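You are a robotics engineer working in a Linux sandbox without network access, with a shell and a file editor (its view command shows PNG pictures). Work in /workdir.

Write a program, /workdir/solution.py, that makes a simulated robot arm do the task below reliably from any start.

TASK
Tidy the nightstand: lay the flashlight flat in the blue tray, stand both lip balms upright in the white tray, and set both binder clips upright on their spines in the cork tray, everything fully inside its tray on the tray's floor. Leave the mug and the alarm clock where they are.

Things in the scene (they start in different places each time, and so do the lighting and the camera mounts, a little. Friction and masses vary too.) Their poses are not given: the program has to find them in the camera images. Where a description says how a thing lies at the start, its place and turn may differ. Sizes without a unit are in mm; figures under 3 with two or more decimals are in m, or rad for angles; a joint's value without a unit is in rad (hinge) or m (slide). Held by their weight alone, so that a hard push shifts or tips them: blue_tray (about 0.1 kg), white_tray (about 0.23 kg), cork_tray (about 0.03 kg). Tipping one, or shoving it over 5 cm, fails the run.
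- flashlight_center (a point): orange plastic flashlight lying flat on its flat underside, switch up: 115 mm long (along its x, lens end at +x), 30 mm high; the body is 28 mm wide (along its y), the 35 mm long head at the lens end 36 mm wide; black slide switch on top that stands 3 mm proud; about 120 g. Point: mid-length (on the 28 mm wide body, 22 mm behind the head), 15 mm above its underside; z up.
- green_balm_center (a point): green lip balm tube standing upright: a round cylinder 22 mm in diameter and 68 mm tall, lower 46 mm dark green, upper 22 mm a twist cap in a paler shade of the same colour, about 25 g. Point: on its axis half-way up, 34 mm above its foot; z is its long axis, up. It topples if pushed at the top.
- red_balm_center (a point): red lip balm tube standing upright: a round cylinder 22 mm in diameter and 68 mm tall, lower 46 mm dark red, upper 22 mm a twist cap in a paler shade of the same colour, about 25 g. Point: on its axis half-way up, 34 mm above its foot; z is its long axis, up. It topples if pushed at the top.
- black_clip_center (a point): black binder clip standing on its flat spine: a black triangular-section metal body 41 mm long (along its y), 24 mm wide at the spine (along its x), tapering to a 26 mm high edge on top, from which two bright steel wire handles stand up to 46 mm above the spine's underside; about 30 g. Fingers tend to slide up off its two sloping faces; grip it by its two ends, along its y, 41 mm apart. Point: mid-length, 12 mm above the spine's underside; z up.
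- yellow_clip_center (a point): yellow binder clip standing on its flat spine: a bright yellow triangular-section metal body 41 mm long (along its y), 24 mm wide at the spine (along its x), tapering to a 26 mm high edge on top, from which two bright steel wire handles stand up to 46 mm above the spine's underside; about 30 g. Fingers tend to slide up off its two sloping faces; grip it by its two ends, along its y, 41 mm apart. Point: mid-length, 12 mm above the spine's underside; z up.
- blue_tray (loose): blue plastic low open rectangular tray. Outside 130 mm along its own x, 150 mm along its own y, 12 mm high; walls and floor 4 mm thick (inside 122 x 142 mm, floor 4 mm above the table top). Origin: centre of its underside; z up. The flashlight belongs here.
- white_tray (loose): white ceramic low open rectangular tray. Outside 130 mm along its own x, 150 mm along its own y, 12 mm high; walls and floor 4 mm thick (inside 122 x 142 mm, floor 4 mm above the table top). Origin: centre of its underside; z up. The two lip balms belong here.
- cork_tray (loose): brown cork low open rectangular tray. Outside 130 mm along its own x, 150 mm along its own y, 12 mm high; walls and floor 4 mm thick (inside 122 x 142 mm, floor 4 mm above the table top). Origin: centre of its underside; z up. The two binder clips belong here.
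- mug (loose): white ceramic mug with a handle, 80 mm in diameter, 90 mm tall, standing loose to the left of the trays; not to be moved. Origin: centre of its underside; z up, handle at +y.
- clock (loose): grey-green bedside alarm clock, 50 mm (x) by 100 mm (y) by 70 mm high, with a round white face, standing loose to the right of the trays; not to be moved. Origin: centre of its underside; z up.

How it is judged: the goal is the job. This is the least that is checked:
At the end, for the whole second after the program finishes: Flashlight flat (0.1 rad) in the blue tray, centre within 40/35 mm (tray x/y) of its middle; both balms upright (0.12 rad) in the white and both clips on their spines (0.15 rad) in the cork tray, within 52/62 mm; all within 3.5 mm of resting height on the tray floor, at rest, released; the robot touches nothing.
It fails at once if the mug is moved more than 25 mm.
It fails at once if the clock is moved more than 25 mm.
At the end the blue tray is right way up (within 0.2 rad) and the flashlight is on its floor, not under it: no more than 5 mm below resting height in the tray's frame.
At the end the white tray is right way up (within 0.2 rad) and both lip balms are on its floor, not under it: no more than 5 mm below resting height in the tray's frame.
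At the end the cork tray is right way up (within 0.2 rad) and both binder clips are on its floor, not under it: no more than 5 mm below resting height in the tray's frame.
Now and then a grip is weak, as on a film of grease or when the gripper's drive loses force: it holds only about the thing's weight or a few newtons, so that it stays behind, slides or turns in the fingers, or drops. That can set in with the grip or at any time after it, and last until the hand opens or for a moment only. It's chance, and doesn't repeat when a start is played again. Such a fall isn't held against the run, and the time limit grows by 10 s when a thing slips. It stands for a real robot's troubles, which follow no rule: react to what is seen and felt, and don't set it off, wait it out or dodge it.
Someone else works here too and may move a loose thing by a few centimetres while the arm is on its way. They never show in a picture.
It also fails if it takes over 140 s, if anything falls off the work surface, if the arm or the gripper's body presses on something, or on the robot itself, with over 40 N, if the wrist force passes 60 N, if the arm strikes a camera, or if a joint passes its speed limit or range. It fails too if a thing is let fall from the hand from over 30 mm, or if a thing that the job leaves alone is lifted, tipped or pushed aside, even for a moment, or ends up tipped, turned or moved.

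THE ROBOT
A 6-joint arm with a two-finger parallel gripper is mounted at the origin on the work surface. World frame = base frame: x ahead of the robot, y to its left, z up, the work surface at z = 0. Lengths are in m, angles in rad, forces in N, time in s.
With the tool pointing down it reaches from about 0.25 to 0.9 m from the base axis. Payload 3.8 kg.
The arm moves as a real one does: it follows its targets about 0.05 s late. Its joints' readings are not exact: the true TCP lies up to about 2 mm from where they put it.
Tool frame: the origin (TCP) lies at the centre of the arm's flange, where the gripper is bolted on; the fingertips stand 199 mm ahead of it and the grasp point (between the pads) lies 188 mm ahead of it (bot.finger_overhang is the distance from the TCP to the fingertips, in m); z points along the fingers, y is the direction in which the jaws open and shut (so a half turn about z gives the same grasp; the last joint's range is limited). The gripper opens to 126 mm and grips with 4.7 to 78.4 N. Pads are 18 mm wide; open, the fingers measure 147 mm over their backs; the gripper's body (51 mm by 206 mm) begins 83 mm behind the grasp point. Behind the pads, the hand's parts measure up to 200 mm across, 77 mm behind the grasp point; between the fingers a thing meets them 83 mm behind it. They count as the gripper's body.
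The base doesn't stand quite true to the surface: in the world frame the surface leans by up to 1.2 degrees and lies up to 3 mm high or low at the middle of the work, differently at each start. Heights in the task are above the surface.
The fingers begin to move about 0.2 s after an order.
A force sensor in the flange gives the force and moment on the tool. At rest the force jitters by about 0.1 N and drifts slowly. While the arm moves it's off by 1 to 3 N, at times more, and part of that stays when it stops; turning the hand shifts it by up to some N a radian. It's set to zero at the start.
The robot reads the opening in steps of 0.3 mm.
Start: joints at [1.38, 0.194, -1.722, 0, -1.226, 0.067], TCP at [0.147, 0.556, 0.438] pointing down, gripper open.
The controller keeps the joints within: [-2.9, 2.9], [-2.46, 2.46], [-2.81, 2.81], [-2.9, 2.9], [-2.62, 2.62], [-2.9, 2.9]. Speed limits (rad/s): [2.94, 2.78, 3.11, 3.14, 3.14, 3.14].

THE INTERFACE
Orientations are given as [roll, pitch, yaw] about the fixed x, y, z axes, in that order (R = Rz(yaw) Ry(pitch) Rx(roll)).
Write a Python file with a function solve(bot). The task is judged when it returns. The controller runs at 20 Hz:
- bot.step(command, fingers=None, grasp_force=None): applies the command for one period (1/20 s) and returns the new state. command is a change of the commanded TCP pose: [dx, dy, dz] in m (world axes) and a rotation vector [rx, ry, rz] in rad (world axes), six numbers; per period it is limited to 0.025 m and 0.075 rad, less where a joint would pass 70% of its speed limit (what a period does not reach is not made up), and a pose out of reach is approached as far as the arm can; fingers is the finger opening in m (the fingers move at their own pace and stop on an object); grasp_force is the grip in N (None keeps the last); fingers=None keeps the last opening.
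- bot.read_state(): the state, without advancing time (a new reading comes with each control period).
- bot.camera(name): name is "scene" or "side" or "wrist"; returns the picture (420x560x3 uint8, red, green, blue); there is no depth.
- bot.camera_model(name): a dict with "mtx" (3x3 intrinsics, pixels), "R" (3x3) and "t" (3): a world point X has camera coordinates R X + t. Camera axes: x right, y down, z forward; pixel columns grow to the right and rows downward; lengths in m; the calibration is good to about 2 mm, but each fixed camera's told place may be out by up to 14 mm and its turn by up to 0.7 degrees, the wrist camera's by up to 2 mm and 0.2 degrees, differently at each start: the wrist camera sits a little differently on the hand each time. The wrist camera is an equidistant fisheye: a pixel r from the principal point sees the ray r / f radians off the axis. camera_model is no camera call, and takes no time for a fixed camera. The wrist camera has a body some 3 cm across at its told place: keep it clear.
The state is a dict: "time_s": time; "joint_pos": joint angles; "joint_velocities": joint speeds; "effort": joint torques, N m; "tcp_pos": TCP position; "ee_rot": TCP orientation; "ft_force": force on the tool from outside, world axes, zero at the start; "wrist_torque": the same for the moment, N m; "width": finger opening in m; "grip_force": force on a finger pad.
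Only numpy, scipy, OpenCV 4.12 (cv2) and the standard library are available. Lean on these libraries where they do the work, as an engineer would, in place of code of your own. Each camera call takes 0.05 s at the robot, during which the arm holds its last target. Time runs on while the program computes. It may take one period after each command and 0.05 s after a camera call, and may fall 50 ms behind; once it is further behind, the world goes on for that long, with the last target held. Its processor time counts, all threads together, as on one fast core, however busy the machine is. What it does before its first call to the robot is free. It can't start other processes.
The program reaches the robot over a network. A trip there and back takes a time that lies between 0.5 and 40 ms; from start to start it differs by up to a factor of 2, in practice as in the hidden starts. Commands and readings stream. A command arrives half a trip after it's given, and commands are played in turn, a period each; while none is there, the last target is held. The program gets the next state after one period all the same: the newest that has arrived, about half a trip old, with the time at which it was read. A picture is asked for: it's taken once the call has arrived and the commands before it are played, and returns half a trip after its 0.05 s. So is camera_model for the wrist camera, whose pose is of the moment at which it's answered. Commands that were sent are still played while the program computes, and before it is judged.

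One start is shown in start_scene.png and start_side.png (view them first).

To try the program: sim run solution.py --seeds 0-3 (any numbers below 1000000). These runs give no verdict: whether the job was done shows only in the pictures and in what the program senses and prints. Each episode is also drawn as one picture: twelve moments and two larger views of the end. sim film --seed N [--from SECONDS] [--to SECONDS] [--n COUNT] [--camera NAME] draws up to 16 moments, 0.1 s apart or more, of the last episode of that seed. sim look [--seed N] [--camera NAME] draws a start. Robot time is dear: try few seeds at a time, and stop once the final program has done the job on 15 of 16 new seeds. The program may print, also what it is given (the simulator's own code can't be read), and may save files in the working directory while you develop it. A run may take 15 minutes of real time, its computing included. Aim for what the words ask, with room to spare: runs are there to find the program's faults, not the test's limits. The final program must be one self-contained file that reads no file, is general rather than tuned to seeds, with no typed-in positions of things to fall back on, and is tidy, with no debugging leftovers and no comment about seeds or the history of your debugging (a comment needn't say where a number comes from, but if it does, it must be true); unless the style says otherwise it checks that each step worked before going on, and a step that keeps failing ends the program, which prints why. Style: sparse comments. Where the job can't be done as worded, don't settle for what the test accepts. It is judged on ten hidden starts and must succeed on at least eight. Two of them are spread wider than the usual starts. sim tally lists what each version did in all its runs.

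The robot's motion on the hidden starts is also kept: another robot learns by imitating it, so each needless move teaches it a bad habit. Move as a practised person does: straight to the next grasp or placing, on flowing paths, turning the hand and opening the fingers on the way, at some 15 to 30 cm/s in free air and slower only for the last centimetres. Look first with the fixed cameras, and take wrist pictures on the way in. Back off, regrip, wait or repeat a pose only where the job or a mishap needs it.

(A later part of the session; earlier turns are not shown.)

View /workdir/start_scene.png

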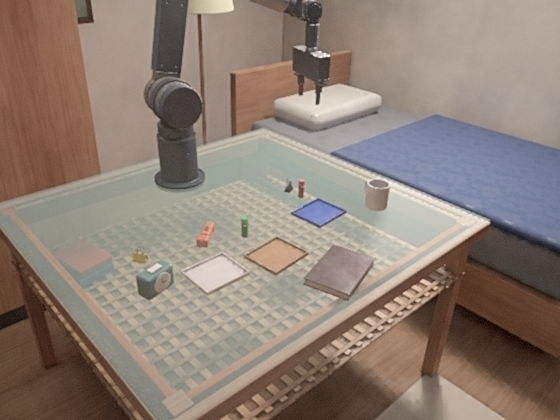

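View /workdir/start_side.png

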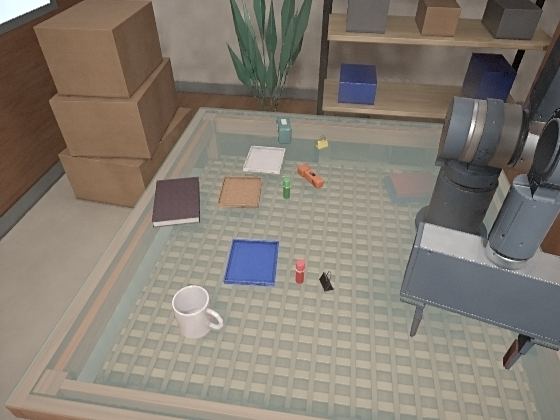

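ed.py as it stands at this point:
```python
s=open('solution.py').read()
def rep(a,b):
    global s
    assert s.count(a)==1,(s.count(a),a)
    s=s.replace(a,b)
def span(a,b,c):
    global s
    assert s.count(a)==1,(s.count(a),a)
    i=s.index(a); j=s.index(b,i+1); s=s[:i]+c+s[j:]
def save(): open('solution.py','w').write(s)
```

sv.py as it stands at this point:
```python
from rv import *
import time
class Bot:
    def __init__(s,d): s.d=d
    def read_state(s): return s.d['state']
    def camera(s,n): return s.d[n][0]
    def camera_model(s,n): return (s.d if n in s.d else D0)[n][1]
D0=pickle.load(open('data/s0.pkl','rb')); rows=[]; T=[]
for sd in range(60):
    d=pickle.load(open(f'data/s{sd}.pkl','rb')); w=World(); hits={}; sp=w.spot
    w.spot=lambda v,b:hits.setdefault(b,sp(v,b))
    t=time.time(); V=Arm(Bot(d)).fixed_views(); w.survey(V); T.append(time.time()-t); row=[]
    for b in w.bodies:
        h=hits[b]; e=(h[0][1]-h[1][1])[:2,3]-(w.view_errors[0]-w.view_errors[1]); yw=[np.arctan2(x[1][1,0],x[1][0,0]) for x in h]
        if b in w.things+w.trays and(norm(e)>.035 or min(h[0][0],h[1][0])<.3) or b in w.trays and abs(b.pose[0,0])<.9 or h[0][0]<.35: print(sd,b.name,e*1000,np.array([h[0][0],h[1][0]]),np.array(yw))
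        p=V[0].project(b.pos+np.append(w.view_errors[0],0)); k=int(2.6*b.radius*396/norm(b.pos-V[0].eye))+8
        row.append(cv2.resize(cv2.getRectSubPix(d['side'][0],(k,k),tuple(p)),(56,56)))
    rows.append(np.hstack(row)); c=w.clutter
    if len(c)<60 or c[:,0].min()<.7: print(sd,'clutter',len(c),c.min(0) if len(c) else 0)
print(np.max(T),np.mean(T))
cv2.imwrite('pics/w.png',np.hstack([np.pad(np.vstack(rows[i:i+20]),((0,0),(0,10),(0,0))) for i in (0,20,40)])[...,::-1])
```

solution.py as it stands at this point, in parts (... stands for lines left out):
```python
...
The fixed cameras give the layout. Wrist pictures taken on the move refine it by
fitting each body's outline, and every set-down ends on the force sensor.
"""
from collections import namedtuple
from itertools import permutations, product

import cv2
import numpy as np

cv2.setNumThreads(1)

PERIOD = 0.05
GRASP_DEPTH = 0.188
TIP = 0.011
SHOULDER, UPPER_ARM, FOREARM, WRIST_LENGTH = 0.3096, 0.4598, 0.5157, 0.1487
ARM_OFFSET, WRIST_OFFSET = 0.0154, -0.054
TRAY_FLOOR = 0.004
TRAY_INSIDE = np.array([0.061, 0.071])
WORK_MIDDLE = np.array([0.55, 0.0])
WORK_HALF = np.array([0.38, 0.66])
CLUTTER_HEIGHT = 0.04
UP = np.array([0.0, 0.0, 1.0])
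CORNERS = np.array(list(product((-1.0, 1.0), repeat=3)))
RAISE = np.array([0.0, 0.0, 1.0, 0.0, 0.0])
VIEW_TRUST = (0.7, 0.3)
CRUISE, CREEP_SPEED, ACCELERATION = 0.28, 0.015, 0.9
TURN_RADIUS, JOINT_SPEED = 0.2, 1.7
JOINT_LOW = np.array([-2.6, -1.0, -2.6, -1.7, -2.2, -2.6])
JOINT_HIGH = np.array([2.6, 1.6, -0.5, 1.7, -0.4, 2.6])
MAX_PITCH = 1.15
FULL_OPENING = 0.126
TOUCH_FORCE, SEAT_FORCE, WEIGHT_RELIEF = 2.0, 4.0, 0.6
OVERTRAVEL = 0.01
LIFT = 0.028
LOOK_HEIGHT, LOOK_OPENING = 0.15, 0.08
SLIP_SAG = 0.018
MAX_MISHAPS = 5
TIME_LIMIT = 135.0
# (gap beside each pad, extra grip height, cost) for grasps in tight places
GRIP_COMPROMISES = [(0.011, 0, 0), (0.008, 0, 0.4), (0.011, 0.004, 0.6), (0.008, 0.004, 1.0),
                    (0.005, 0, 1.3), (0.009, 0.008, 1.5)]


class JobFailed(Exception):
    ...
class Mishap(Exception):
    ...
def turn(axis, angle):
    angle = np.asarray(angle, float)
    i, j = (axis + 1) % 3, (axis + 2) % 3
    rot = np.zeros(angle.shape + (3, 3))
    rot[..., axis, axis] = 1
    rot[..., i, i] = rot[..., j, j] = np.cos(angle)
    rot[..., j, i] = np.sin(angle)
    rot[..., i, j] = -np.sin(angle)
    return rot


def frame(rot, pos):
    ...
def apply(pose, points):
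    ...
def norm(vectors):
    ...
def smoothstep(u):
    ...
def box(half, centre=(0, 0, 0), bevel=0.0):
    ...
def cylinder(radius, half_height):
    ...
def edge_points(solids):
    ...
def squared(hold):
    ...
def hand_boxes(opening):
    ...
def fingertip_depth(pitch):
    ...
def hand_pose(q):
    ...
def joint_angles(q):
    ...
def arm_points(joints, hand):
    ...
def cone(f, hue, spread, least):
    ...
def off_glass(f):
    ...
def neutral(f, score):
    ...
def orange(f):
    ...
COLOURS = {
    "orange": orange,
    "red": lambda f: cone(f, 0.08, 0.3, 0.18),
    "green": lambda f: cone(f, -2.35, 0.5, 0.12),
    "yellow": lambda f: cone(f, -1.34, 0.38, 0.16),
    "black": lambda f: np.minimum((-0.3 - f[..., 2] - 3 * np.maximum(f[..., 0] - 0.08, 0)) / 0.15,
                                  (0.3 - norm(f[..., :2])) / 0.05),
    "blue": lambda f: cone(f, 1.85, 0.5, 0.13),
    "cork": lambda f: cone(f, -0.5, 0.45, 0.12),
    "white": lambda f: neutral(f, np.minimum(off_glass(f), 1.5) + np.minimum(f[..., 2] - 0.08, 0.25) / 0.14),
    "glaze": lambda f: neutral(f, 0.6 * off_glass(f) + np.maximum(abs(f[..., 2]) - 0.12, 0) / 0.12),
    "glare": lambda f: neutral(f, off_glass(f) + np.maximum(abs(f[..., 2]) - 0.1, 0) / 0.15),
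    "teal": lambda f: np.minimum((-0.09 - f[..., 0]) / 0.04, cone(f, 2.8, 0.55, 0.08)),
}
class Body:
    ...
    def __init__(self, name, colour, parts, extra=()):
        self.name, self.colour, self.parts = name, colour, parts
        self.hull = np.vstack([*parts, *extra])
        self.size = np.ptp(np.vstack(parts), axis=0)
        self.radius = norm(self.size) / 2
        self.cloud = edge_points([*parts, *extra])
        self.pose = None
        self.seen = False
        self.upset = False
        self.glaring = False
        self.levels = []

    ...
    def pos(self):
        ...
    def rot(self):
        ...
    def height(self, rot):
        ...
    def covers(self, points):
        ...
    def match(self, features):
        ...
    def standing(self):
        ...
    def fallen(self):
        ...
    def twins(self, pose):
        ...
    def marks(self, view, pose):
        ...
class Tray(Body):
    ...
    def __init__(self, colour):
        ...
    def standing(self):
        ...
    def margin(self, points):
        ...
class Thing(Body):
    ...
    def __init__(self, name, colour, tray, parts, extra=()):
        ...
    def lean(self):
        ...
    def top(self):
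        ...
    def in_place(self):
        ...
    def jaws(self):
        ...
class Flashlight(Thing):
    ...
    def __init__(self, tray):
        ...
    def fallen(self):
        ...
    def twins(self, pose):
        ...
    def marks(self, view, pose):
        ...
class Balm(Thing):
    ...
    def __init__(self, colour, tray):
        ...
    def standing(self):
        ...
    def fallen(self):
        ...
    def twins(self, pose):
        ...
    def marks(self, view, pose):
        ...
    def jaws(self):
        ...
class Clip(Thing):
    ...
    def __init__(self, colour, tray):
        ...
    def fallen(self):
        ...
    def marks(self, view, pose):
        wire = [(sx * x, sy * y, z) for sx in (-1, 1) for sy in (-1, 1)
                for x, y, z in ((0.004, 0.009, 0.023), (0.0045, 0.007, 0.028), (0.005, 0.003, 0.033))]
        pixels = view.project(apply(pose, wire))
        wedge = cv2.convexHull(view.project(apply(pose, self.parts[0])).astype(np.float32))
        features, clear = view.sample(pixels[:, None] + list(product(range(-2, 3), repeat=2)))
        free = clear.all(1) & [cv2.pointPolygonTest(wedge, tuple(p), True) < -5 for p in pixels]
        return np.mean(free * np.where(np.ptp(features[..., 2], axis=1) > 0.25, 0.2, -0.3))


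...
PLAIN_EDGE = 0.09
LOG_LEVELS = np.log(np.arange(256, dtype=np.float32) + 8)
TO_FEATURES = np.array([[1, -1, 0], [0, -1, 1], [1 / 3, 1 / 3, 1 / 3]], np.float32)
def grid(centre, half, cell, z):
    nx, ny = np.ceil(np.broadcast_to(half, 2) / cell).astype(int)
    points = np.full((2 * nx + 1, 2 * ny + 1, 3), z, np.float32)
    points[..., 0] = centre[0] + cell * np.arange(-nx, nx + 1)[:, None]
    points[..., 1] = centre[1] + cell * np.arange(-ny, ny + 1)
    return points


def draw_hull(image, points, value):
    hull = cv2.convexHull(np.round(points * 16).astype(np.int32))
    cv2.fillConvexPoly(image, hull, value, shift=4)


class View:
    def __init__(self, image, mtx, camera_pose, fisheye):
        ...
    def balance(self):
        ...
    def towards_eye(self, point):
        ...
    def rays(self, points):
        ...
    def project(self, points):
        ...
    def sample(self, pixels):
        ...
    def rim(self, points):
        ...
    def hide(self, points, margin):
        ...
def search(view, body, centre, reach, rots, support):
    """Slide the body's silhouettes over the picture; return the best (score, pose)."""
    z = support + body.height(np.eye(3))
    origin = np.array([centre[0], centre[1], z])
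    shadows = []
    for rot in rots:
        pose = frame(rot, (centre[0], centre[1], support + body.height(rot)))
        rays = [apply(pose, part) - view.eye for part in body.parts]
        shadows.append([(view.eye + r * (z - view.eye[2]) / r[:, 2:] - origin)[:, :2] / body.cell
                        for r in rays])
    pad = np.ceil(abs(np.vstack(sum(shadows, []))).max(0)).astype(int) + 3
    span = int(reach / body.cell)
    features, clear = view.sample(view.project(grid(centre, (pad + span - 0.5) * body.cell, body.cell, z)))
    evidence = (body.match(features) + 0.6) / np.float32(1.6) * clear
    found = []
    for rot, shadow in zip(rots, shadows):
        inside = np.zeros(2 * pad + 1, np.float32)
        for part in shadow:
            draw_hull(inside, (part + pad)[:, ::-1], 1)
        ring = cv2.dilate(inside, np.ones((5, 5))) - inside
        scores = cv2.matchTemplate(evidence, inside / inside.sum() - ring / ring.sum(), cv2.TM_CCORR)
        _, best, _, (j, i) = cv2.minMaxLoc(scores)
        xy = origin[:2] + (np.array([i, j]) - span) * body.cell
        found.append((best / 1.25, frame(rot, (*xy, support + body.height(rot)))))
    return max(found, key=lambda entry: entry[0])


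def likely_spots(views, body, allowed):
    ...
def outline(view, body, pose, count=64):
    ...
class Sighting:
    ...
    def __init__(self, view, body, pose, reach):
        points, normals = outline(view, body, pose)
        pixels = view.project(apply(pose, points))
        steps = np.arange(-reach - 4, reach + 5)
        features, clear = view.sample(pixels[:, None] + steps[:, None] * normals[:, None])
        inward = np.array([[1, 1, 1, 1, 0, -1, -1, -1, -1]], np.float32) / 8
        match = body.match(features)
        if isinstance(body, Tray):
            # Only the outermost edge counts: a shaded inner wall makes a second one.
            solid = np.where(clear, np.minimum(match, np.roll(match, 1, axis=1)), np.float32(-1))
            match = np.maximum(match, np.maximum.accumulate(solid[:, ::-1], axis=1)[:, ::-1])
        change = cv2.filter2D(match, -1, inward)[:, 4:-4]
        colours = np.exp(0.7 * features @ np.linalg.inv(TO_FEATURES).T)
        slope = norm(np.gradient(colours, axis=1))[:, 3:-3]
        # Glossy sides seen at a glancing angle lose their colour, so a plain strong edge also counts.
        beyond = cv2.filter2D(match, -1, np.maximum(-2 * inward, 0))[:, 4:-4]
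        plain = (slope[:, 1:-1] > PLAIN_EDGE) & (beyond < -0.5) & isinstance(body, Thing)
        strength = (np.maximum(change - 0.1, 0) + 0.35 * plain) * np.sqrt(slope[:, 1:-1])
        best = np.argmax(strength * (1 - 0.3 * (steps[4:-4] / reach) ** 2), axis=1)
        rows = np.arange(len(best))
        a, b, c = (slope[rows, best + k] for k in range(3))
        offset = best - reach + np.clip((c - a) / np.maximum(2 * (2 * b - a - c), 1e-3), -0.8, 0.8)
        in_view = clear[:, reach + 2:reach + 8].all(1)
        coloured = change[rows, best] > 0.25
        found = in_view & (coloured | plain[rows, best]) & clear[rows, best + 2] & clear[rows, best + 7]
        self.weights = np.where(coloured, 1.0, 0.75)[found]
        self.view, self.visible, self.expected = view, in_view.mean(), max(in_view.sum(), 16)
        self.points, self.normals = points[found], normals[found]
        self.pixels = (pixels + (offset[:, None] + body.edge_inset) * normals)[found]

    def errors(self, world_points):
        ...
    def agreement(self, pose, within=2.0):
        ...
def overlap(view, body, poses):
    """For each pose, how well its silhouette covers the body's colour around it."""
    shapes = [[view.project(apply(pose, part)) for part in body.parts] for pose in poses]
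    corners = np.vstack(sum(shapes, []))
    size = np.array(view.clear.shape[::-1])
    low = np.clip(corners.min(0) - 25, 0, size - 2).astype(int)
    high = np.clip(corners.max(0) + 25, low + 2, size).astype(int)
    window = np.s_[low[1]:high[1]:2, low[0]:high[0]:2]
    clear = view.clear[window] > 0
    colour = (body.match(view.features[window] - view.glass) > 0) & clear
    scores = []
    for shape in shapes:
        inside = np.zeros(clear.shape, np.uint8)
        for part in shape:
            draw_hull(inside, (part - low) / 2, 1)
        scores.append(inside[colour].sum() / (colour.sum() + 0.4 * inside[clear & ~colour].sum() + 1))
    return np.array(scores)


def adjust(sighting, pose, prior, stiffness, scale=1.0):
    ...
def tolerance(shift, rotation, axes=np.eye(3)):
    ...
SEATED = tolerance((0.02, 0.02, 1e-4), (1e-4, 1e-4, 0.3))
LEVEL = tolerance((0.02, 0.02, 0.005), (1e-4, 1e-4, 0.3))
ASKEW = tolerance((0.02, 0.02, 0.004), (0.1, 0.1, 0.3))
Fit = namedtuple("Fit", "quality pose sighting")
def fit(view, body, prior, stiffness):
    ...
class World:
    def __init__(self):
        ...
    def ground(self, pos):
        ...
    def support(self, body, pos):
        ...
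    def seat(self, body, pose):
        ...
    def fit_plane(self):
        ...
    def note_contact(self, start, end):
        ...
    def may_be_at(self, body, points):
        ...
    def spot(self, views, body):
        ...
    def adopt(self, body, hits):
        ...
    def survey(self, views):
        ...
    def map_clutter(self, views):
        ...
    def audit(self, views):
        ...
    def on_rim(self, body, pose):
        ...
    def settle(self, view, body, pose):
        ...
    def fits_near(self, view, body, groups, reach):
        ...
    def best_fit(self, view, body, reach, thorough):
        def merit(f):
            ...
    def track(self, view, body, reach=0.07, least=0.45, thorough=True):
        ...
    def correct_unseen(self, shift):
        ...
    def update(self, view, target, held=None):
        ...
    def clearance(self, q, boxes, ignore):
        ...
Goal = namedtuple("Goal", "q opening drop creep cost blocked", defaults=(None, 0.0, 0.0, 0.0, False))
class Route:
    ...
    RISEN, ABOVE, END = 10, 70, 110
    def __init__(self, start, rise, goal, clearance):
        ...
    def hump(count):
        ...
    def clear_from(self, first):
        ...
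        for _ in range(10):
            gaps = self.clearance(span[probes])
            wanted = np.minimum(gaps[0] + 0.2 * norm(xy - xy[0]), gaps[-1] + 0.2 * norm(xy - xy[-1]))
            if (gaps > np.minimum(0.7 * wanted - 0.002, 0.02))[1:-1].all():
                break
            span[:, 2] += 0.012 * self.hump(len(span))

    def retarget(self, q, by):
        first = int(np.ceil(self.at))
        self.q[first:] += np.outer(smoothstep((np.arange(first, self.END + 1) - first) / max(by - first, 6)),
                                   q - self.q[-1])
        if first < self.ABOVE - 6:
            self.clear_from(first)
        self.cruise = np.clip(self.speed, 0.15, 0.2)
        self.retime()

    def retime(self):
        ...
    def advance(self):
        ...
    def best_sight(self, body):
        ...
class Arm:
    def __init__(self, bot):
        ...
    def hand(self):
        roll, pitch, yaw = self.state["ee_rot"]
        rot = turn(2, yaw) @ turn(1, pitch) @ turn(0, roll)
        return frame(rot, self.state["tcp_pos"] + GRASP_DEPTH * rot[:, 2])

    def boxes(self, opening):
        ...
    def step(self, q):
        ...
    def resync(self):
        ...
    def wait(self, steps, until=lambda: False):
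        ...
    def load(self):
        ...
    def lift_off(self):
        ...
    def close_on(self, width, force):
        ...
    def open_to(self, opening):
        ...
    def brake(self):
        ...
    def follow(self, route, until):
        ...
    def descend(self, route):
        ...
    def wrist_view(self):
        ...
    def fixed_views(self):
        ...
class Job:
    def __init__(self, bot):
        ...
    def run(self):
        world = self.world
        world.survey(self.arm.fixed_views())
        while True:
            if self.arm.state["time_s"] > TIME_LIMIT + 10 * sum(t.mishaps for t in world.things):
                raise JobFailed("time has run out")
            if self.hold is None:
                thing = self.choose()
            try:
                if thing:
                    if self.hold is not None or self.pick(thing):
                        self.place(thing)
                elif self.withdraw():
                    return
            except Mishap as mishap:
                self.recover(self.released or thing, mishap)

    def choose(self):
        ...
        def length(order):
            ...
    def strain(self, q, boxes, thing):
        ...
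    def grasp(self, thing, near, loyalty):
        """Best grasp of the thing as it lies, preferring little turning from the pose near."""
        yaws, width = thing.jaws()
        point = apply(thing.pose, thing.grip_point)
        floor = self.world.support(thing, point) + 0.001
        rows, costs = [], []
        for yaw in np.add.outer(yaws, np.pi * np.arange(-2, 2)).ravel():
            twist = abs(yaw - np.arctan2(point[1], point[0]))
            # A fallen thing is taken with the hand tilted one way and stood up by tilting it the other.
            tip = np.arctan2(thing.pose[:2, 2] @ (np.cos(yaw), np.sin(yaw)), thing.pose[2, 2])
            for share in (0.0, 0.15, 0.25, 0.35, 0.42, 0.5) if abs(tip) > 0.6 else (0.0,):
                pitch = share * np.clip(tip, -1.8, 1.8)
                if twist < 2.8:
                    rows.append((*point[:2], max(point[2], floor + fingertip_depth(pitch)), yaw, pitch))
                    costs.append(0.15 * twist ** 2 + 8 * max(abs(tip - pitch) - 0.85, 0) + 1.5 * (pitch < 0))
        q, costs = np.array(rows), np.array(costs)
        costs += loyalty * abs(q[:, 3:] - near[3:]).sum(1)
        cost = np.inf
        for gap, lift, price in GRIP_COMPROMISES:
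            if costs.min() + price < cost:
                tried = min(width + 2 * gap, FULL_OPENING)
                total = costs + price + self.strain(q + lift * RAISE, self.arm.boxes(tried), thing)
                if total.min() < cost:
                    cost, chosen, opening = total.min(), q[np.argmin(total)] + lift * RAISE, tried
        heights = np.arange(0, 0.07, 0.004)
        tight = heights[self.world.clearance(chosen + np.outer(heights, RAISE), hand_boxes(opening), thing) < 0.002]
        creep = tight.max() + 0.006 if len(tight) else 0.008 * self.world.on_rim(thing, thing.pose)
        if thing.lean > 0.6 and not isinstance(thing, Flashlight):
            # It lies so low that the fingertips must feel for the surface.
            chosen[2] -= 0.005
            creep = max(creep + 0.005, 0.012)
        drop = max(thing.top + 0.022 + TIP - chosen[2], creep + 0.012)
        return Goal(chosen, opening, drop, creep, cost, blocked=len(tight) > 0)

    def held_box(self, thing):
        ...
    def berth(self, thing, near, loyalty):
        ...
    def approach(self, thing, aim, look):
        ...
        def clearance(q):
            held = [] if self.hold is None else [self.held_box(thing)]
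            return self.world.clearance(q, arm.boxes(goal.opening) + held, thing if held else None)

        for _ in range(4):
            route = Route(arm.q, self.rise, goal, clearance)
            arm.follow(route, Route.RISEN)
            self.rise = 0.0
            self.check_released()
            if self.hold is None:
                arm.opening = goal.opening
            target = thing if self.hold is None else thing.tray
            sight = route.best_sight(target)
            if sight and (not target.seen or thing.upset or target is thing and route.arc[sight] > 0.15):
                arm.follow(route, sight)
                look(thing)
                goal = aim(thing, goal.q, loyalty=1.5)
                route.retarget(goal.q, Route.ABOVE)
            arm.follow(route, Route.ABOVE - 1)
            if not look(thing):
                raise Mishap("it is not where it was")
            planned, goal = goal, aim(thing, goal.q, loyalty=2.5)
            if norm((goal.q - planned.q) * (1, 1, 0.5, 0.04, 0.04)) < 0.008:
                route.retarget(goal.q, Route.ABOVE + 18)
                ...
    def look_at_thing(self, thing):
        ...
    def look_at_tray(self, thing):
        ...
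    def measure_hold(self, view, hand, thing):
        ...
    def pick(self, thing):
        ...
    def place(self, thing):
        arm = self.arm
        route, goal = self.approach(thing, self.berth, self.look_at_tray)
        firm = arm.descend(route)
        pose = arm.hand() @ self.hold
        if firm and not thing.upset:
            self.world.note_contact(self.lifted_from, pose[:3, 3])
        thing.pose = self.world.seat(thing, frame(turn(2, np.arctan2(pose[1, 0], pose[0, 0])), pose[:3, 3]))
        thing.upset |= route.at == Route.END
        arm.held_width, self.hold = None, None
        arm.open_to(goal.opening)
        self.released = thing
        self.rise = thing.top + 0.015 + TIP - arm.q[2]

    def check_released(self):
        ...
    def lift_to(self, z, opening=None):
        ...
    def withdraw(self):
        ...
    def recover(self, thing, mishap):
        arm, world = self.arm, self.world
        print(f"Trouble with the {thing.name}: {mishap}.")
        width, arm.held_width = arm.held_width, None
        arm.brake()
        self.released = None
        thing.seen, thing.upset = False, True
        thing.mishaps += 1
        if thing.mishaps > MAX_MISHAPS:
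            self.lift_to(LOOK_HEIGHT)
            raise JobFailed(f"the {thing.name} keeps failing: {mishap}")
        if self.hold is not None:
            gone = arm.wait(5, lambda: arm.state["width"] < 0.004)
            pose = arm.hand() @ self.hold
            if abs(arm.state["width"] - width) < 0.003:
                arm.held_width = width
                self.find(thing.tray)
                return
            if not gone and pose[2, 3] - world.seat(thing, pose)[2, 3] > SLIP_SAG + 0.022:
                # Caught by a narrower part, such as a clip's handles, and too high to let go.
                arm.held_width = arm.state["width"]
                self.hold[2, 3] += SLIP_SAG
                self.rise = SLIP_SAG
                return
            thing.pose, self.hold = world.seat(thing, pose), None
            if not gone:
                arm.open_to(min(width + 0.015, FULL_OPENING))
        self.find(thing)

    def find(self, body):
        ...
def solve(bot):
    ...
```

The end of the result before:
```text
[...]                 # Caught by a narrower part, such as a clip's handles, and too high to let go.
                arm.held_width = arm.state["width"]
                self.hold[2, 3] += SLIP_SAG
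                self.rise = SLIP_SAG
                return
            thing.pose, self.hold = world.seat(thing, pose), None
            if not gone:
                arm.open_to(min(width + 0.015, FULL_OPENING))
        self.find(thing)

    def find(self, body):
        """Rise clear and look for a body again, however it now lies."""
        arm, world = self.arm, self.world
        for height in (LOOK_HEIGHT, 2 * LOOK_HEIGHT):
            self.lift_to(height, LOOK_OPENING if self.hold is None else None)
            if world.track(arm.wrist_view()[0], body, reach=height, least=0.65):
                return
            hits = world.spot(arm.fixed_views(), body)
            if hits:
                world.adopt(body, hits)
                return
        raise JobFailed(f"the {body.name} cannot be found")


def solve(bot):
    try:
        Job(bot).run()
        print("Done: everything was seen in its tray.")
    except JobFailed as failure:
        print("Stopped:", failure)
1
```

```bash
cd /workdir; export OPENBLAS_NUM_THREADS=1; python3 - <<'E'
from ed import *
rep("import numpy as np\n","import numpy as np\nfrom scipy.spatial.transform import Rotation\n")
span("    angle = np.asarray(angle, float)","\n\ndef frame",'''    vectors = np.outer(angle, np.eye(3)[axis])
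    return Rotation.from_rotvec(vectors).as_matrix().reshape(*np.shape(angle), 3, 3)
''')
rep('''        roll, pitch, yaw = self.state["ee_rot"]
        rot = turn(2, yaw) @ turn(1, pitch) @ turn(0, roll)
''','''        rot = Rotation.from_euler("xyz", self.state["ee_rot"]).as_matrix()
''')
rep('''        shadows.append([(view.eye + r * (z - view.eye[2]) / r[:, 2:] - origin)[:, :2] / body.cell
                        for r in rays])
''','''        hits = [view.eye + r * (z - view.eye[2]) / np.minimum(r[:, 2:], -0.02) for r in rays]
        shadows.append([np.clip((hit - origin)[:, :2], -0.2, 0.2) / body.cell for hit in hits])
''')
rep("def retarget(self, q, by):\n","def retarget(self, goal, by):\n")
rep("                                   q - self.q[-1])","                                   goal.q - self.q[-1])")
rep("        self.cruise = np.clip(self.speed, 0.15, 0.2)","        self.creep, self.cruise = goal.creep, np.clip(self.speed, 0.15, 0.2)")
rep("retarget(goal.q, Route.ABOVE)","retarget(goal, Route.ABOVE)"); rep("retarget(goal.q, Route.ABOVE + 18)","retarget(goal, Route.ABOVE + 18)")
rep("                arm.held_width = width\n                self.find(thing.tray)\n","                self.find(thing.tray)\n                arm.held_width = width\n")
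rep("        thing.upset |= route.at == Route.END\n","        thing.seen = True\n        thing.upset |= route.at == Route.END\n")
rep("        tight = heights[self.world.clearance(chosen + np.outer(heights, RAISE), hand_boxes(opening), thing) < 0.002]\n","        gaps = self.world.clearance(chosen + np.outer(heights, RAISE), hand_boxes(opening), thing)\n        tight = heights[gaps < 0.002]\n")
rep("        self.seen = False\n        self.upset = False\n","        self.seen = False  # by the wrist camera\n        self.upset = False  # may have slipped or fallen\n")
rep("def draw_hull(image, points, value):","def draw_hull(image, points):"); rep("hull, value, shift","hull, 1, shift"); rep("[:, ::-1], 1)\n","[:, ::-1])\n"); rep("(part - low) / 2, 1)","(part - low) / 2)")
rep("        wire = [(sx",'        """Handles that stick out beyond the outline must show as thin lines."""\n        wire = [(sx')
rep("TIME_LIMIT + 10 * sum(t.mishaps for t in world.things)","TIME_LIMIT"); rep("TIME_LIMIT = 135.0","TIME_LIMIT = 140.0")
rep("        world = self.world\n        world.survey(","        self.world.survey(")
save()
E
python3 sv.py | tail -1; sim run solution.py --seeds 100-103 | sed 's/(forces.*limit)//'
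```

```text
0.5652551651000977 0.42393858830134074
seed 100: ran (36.01 s, 0.33 s of it while the program computed)
  peaks : {'wrist_N': 21.37, 'joint_speed': 0.41}
  printed:
    Done: everything was seen in its tray.
seed 101: ran (35.69 s, 0.21 s of it while the program computed)
  peaks : {'wrist_N': 19.76, 'joint_speed': 0.27}
  printed:
    The yellow clip has shifted in the fingers.
    Done: everything was seen in its tray.
seed 102: ran (32.39 s, 0.18 s of it while the program computed)
  peaks : {'wrist_N': 21.43, 'joint_speed': 0.33}; upsets: ['flashlight was moved 26 mm at 2.2 s']
  printed:
    Done: everything was seen in its tray.
seed 103: ran (40.1 s, 0.23 s of it while the program computed)
  peaks : {'wrist_N': 27.69, 'joint_speed': 0.35}; upsets: ['flashlight was moved 18 mm at 8.2 s']
  printed:
    Done: everything was seen in its tray.
seed 100 drawn, picture: /workdir/pics/film_106_100.png
seed 101 drawn, picture: /workdir/pics/film_106_101.png
seed 102 drawn, picture: /workdir/pics/film_106_102.png
seed 103 drawn, picture: /workdir/pics/film_106_103.png
4 run
```

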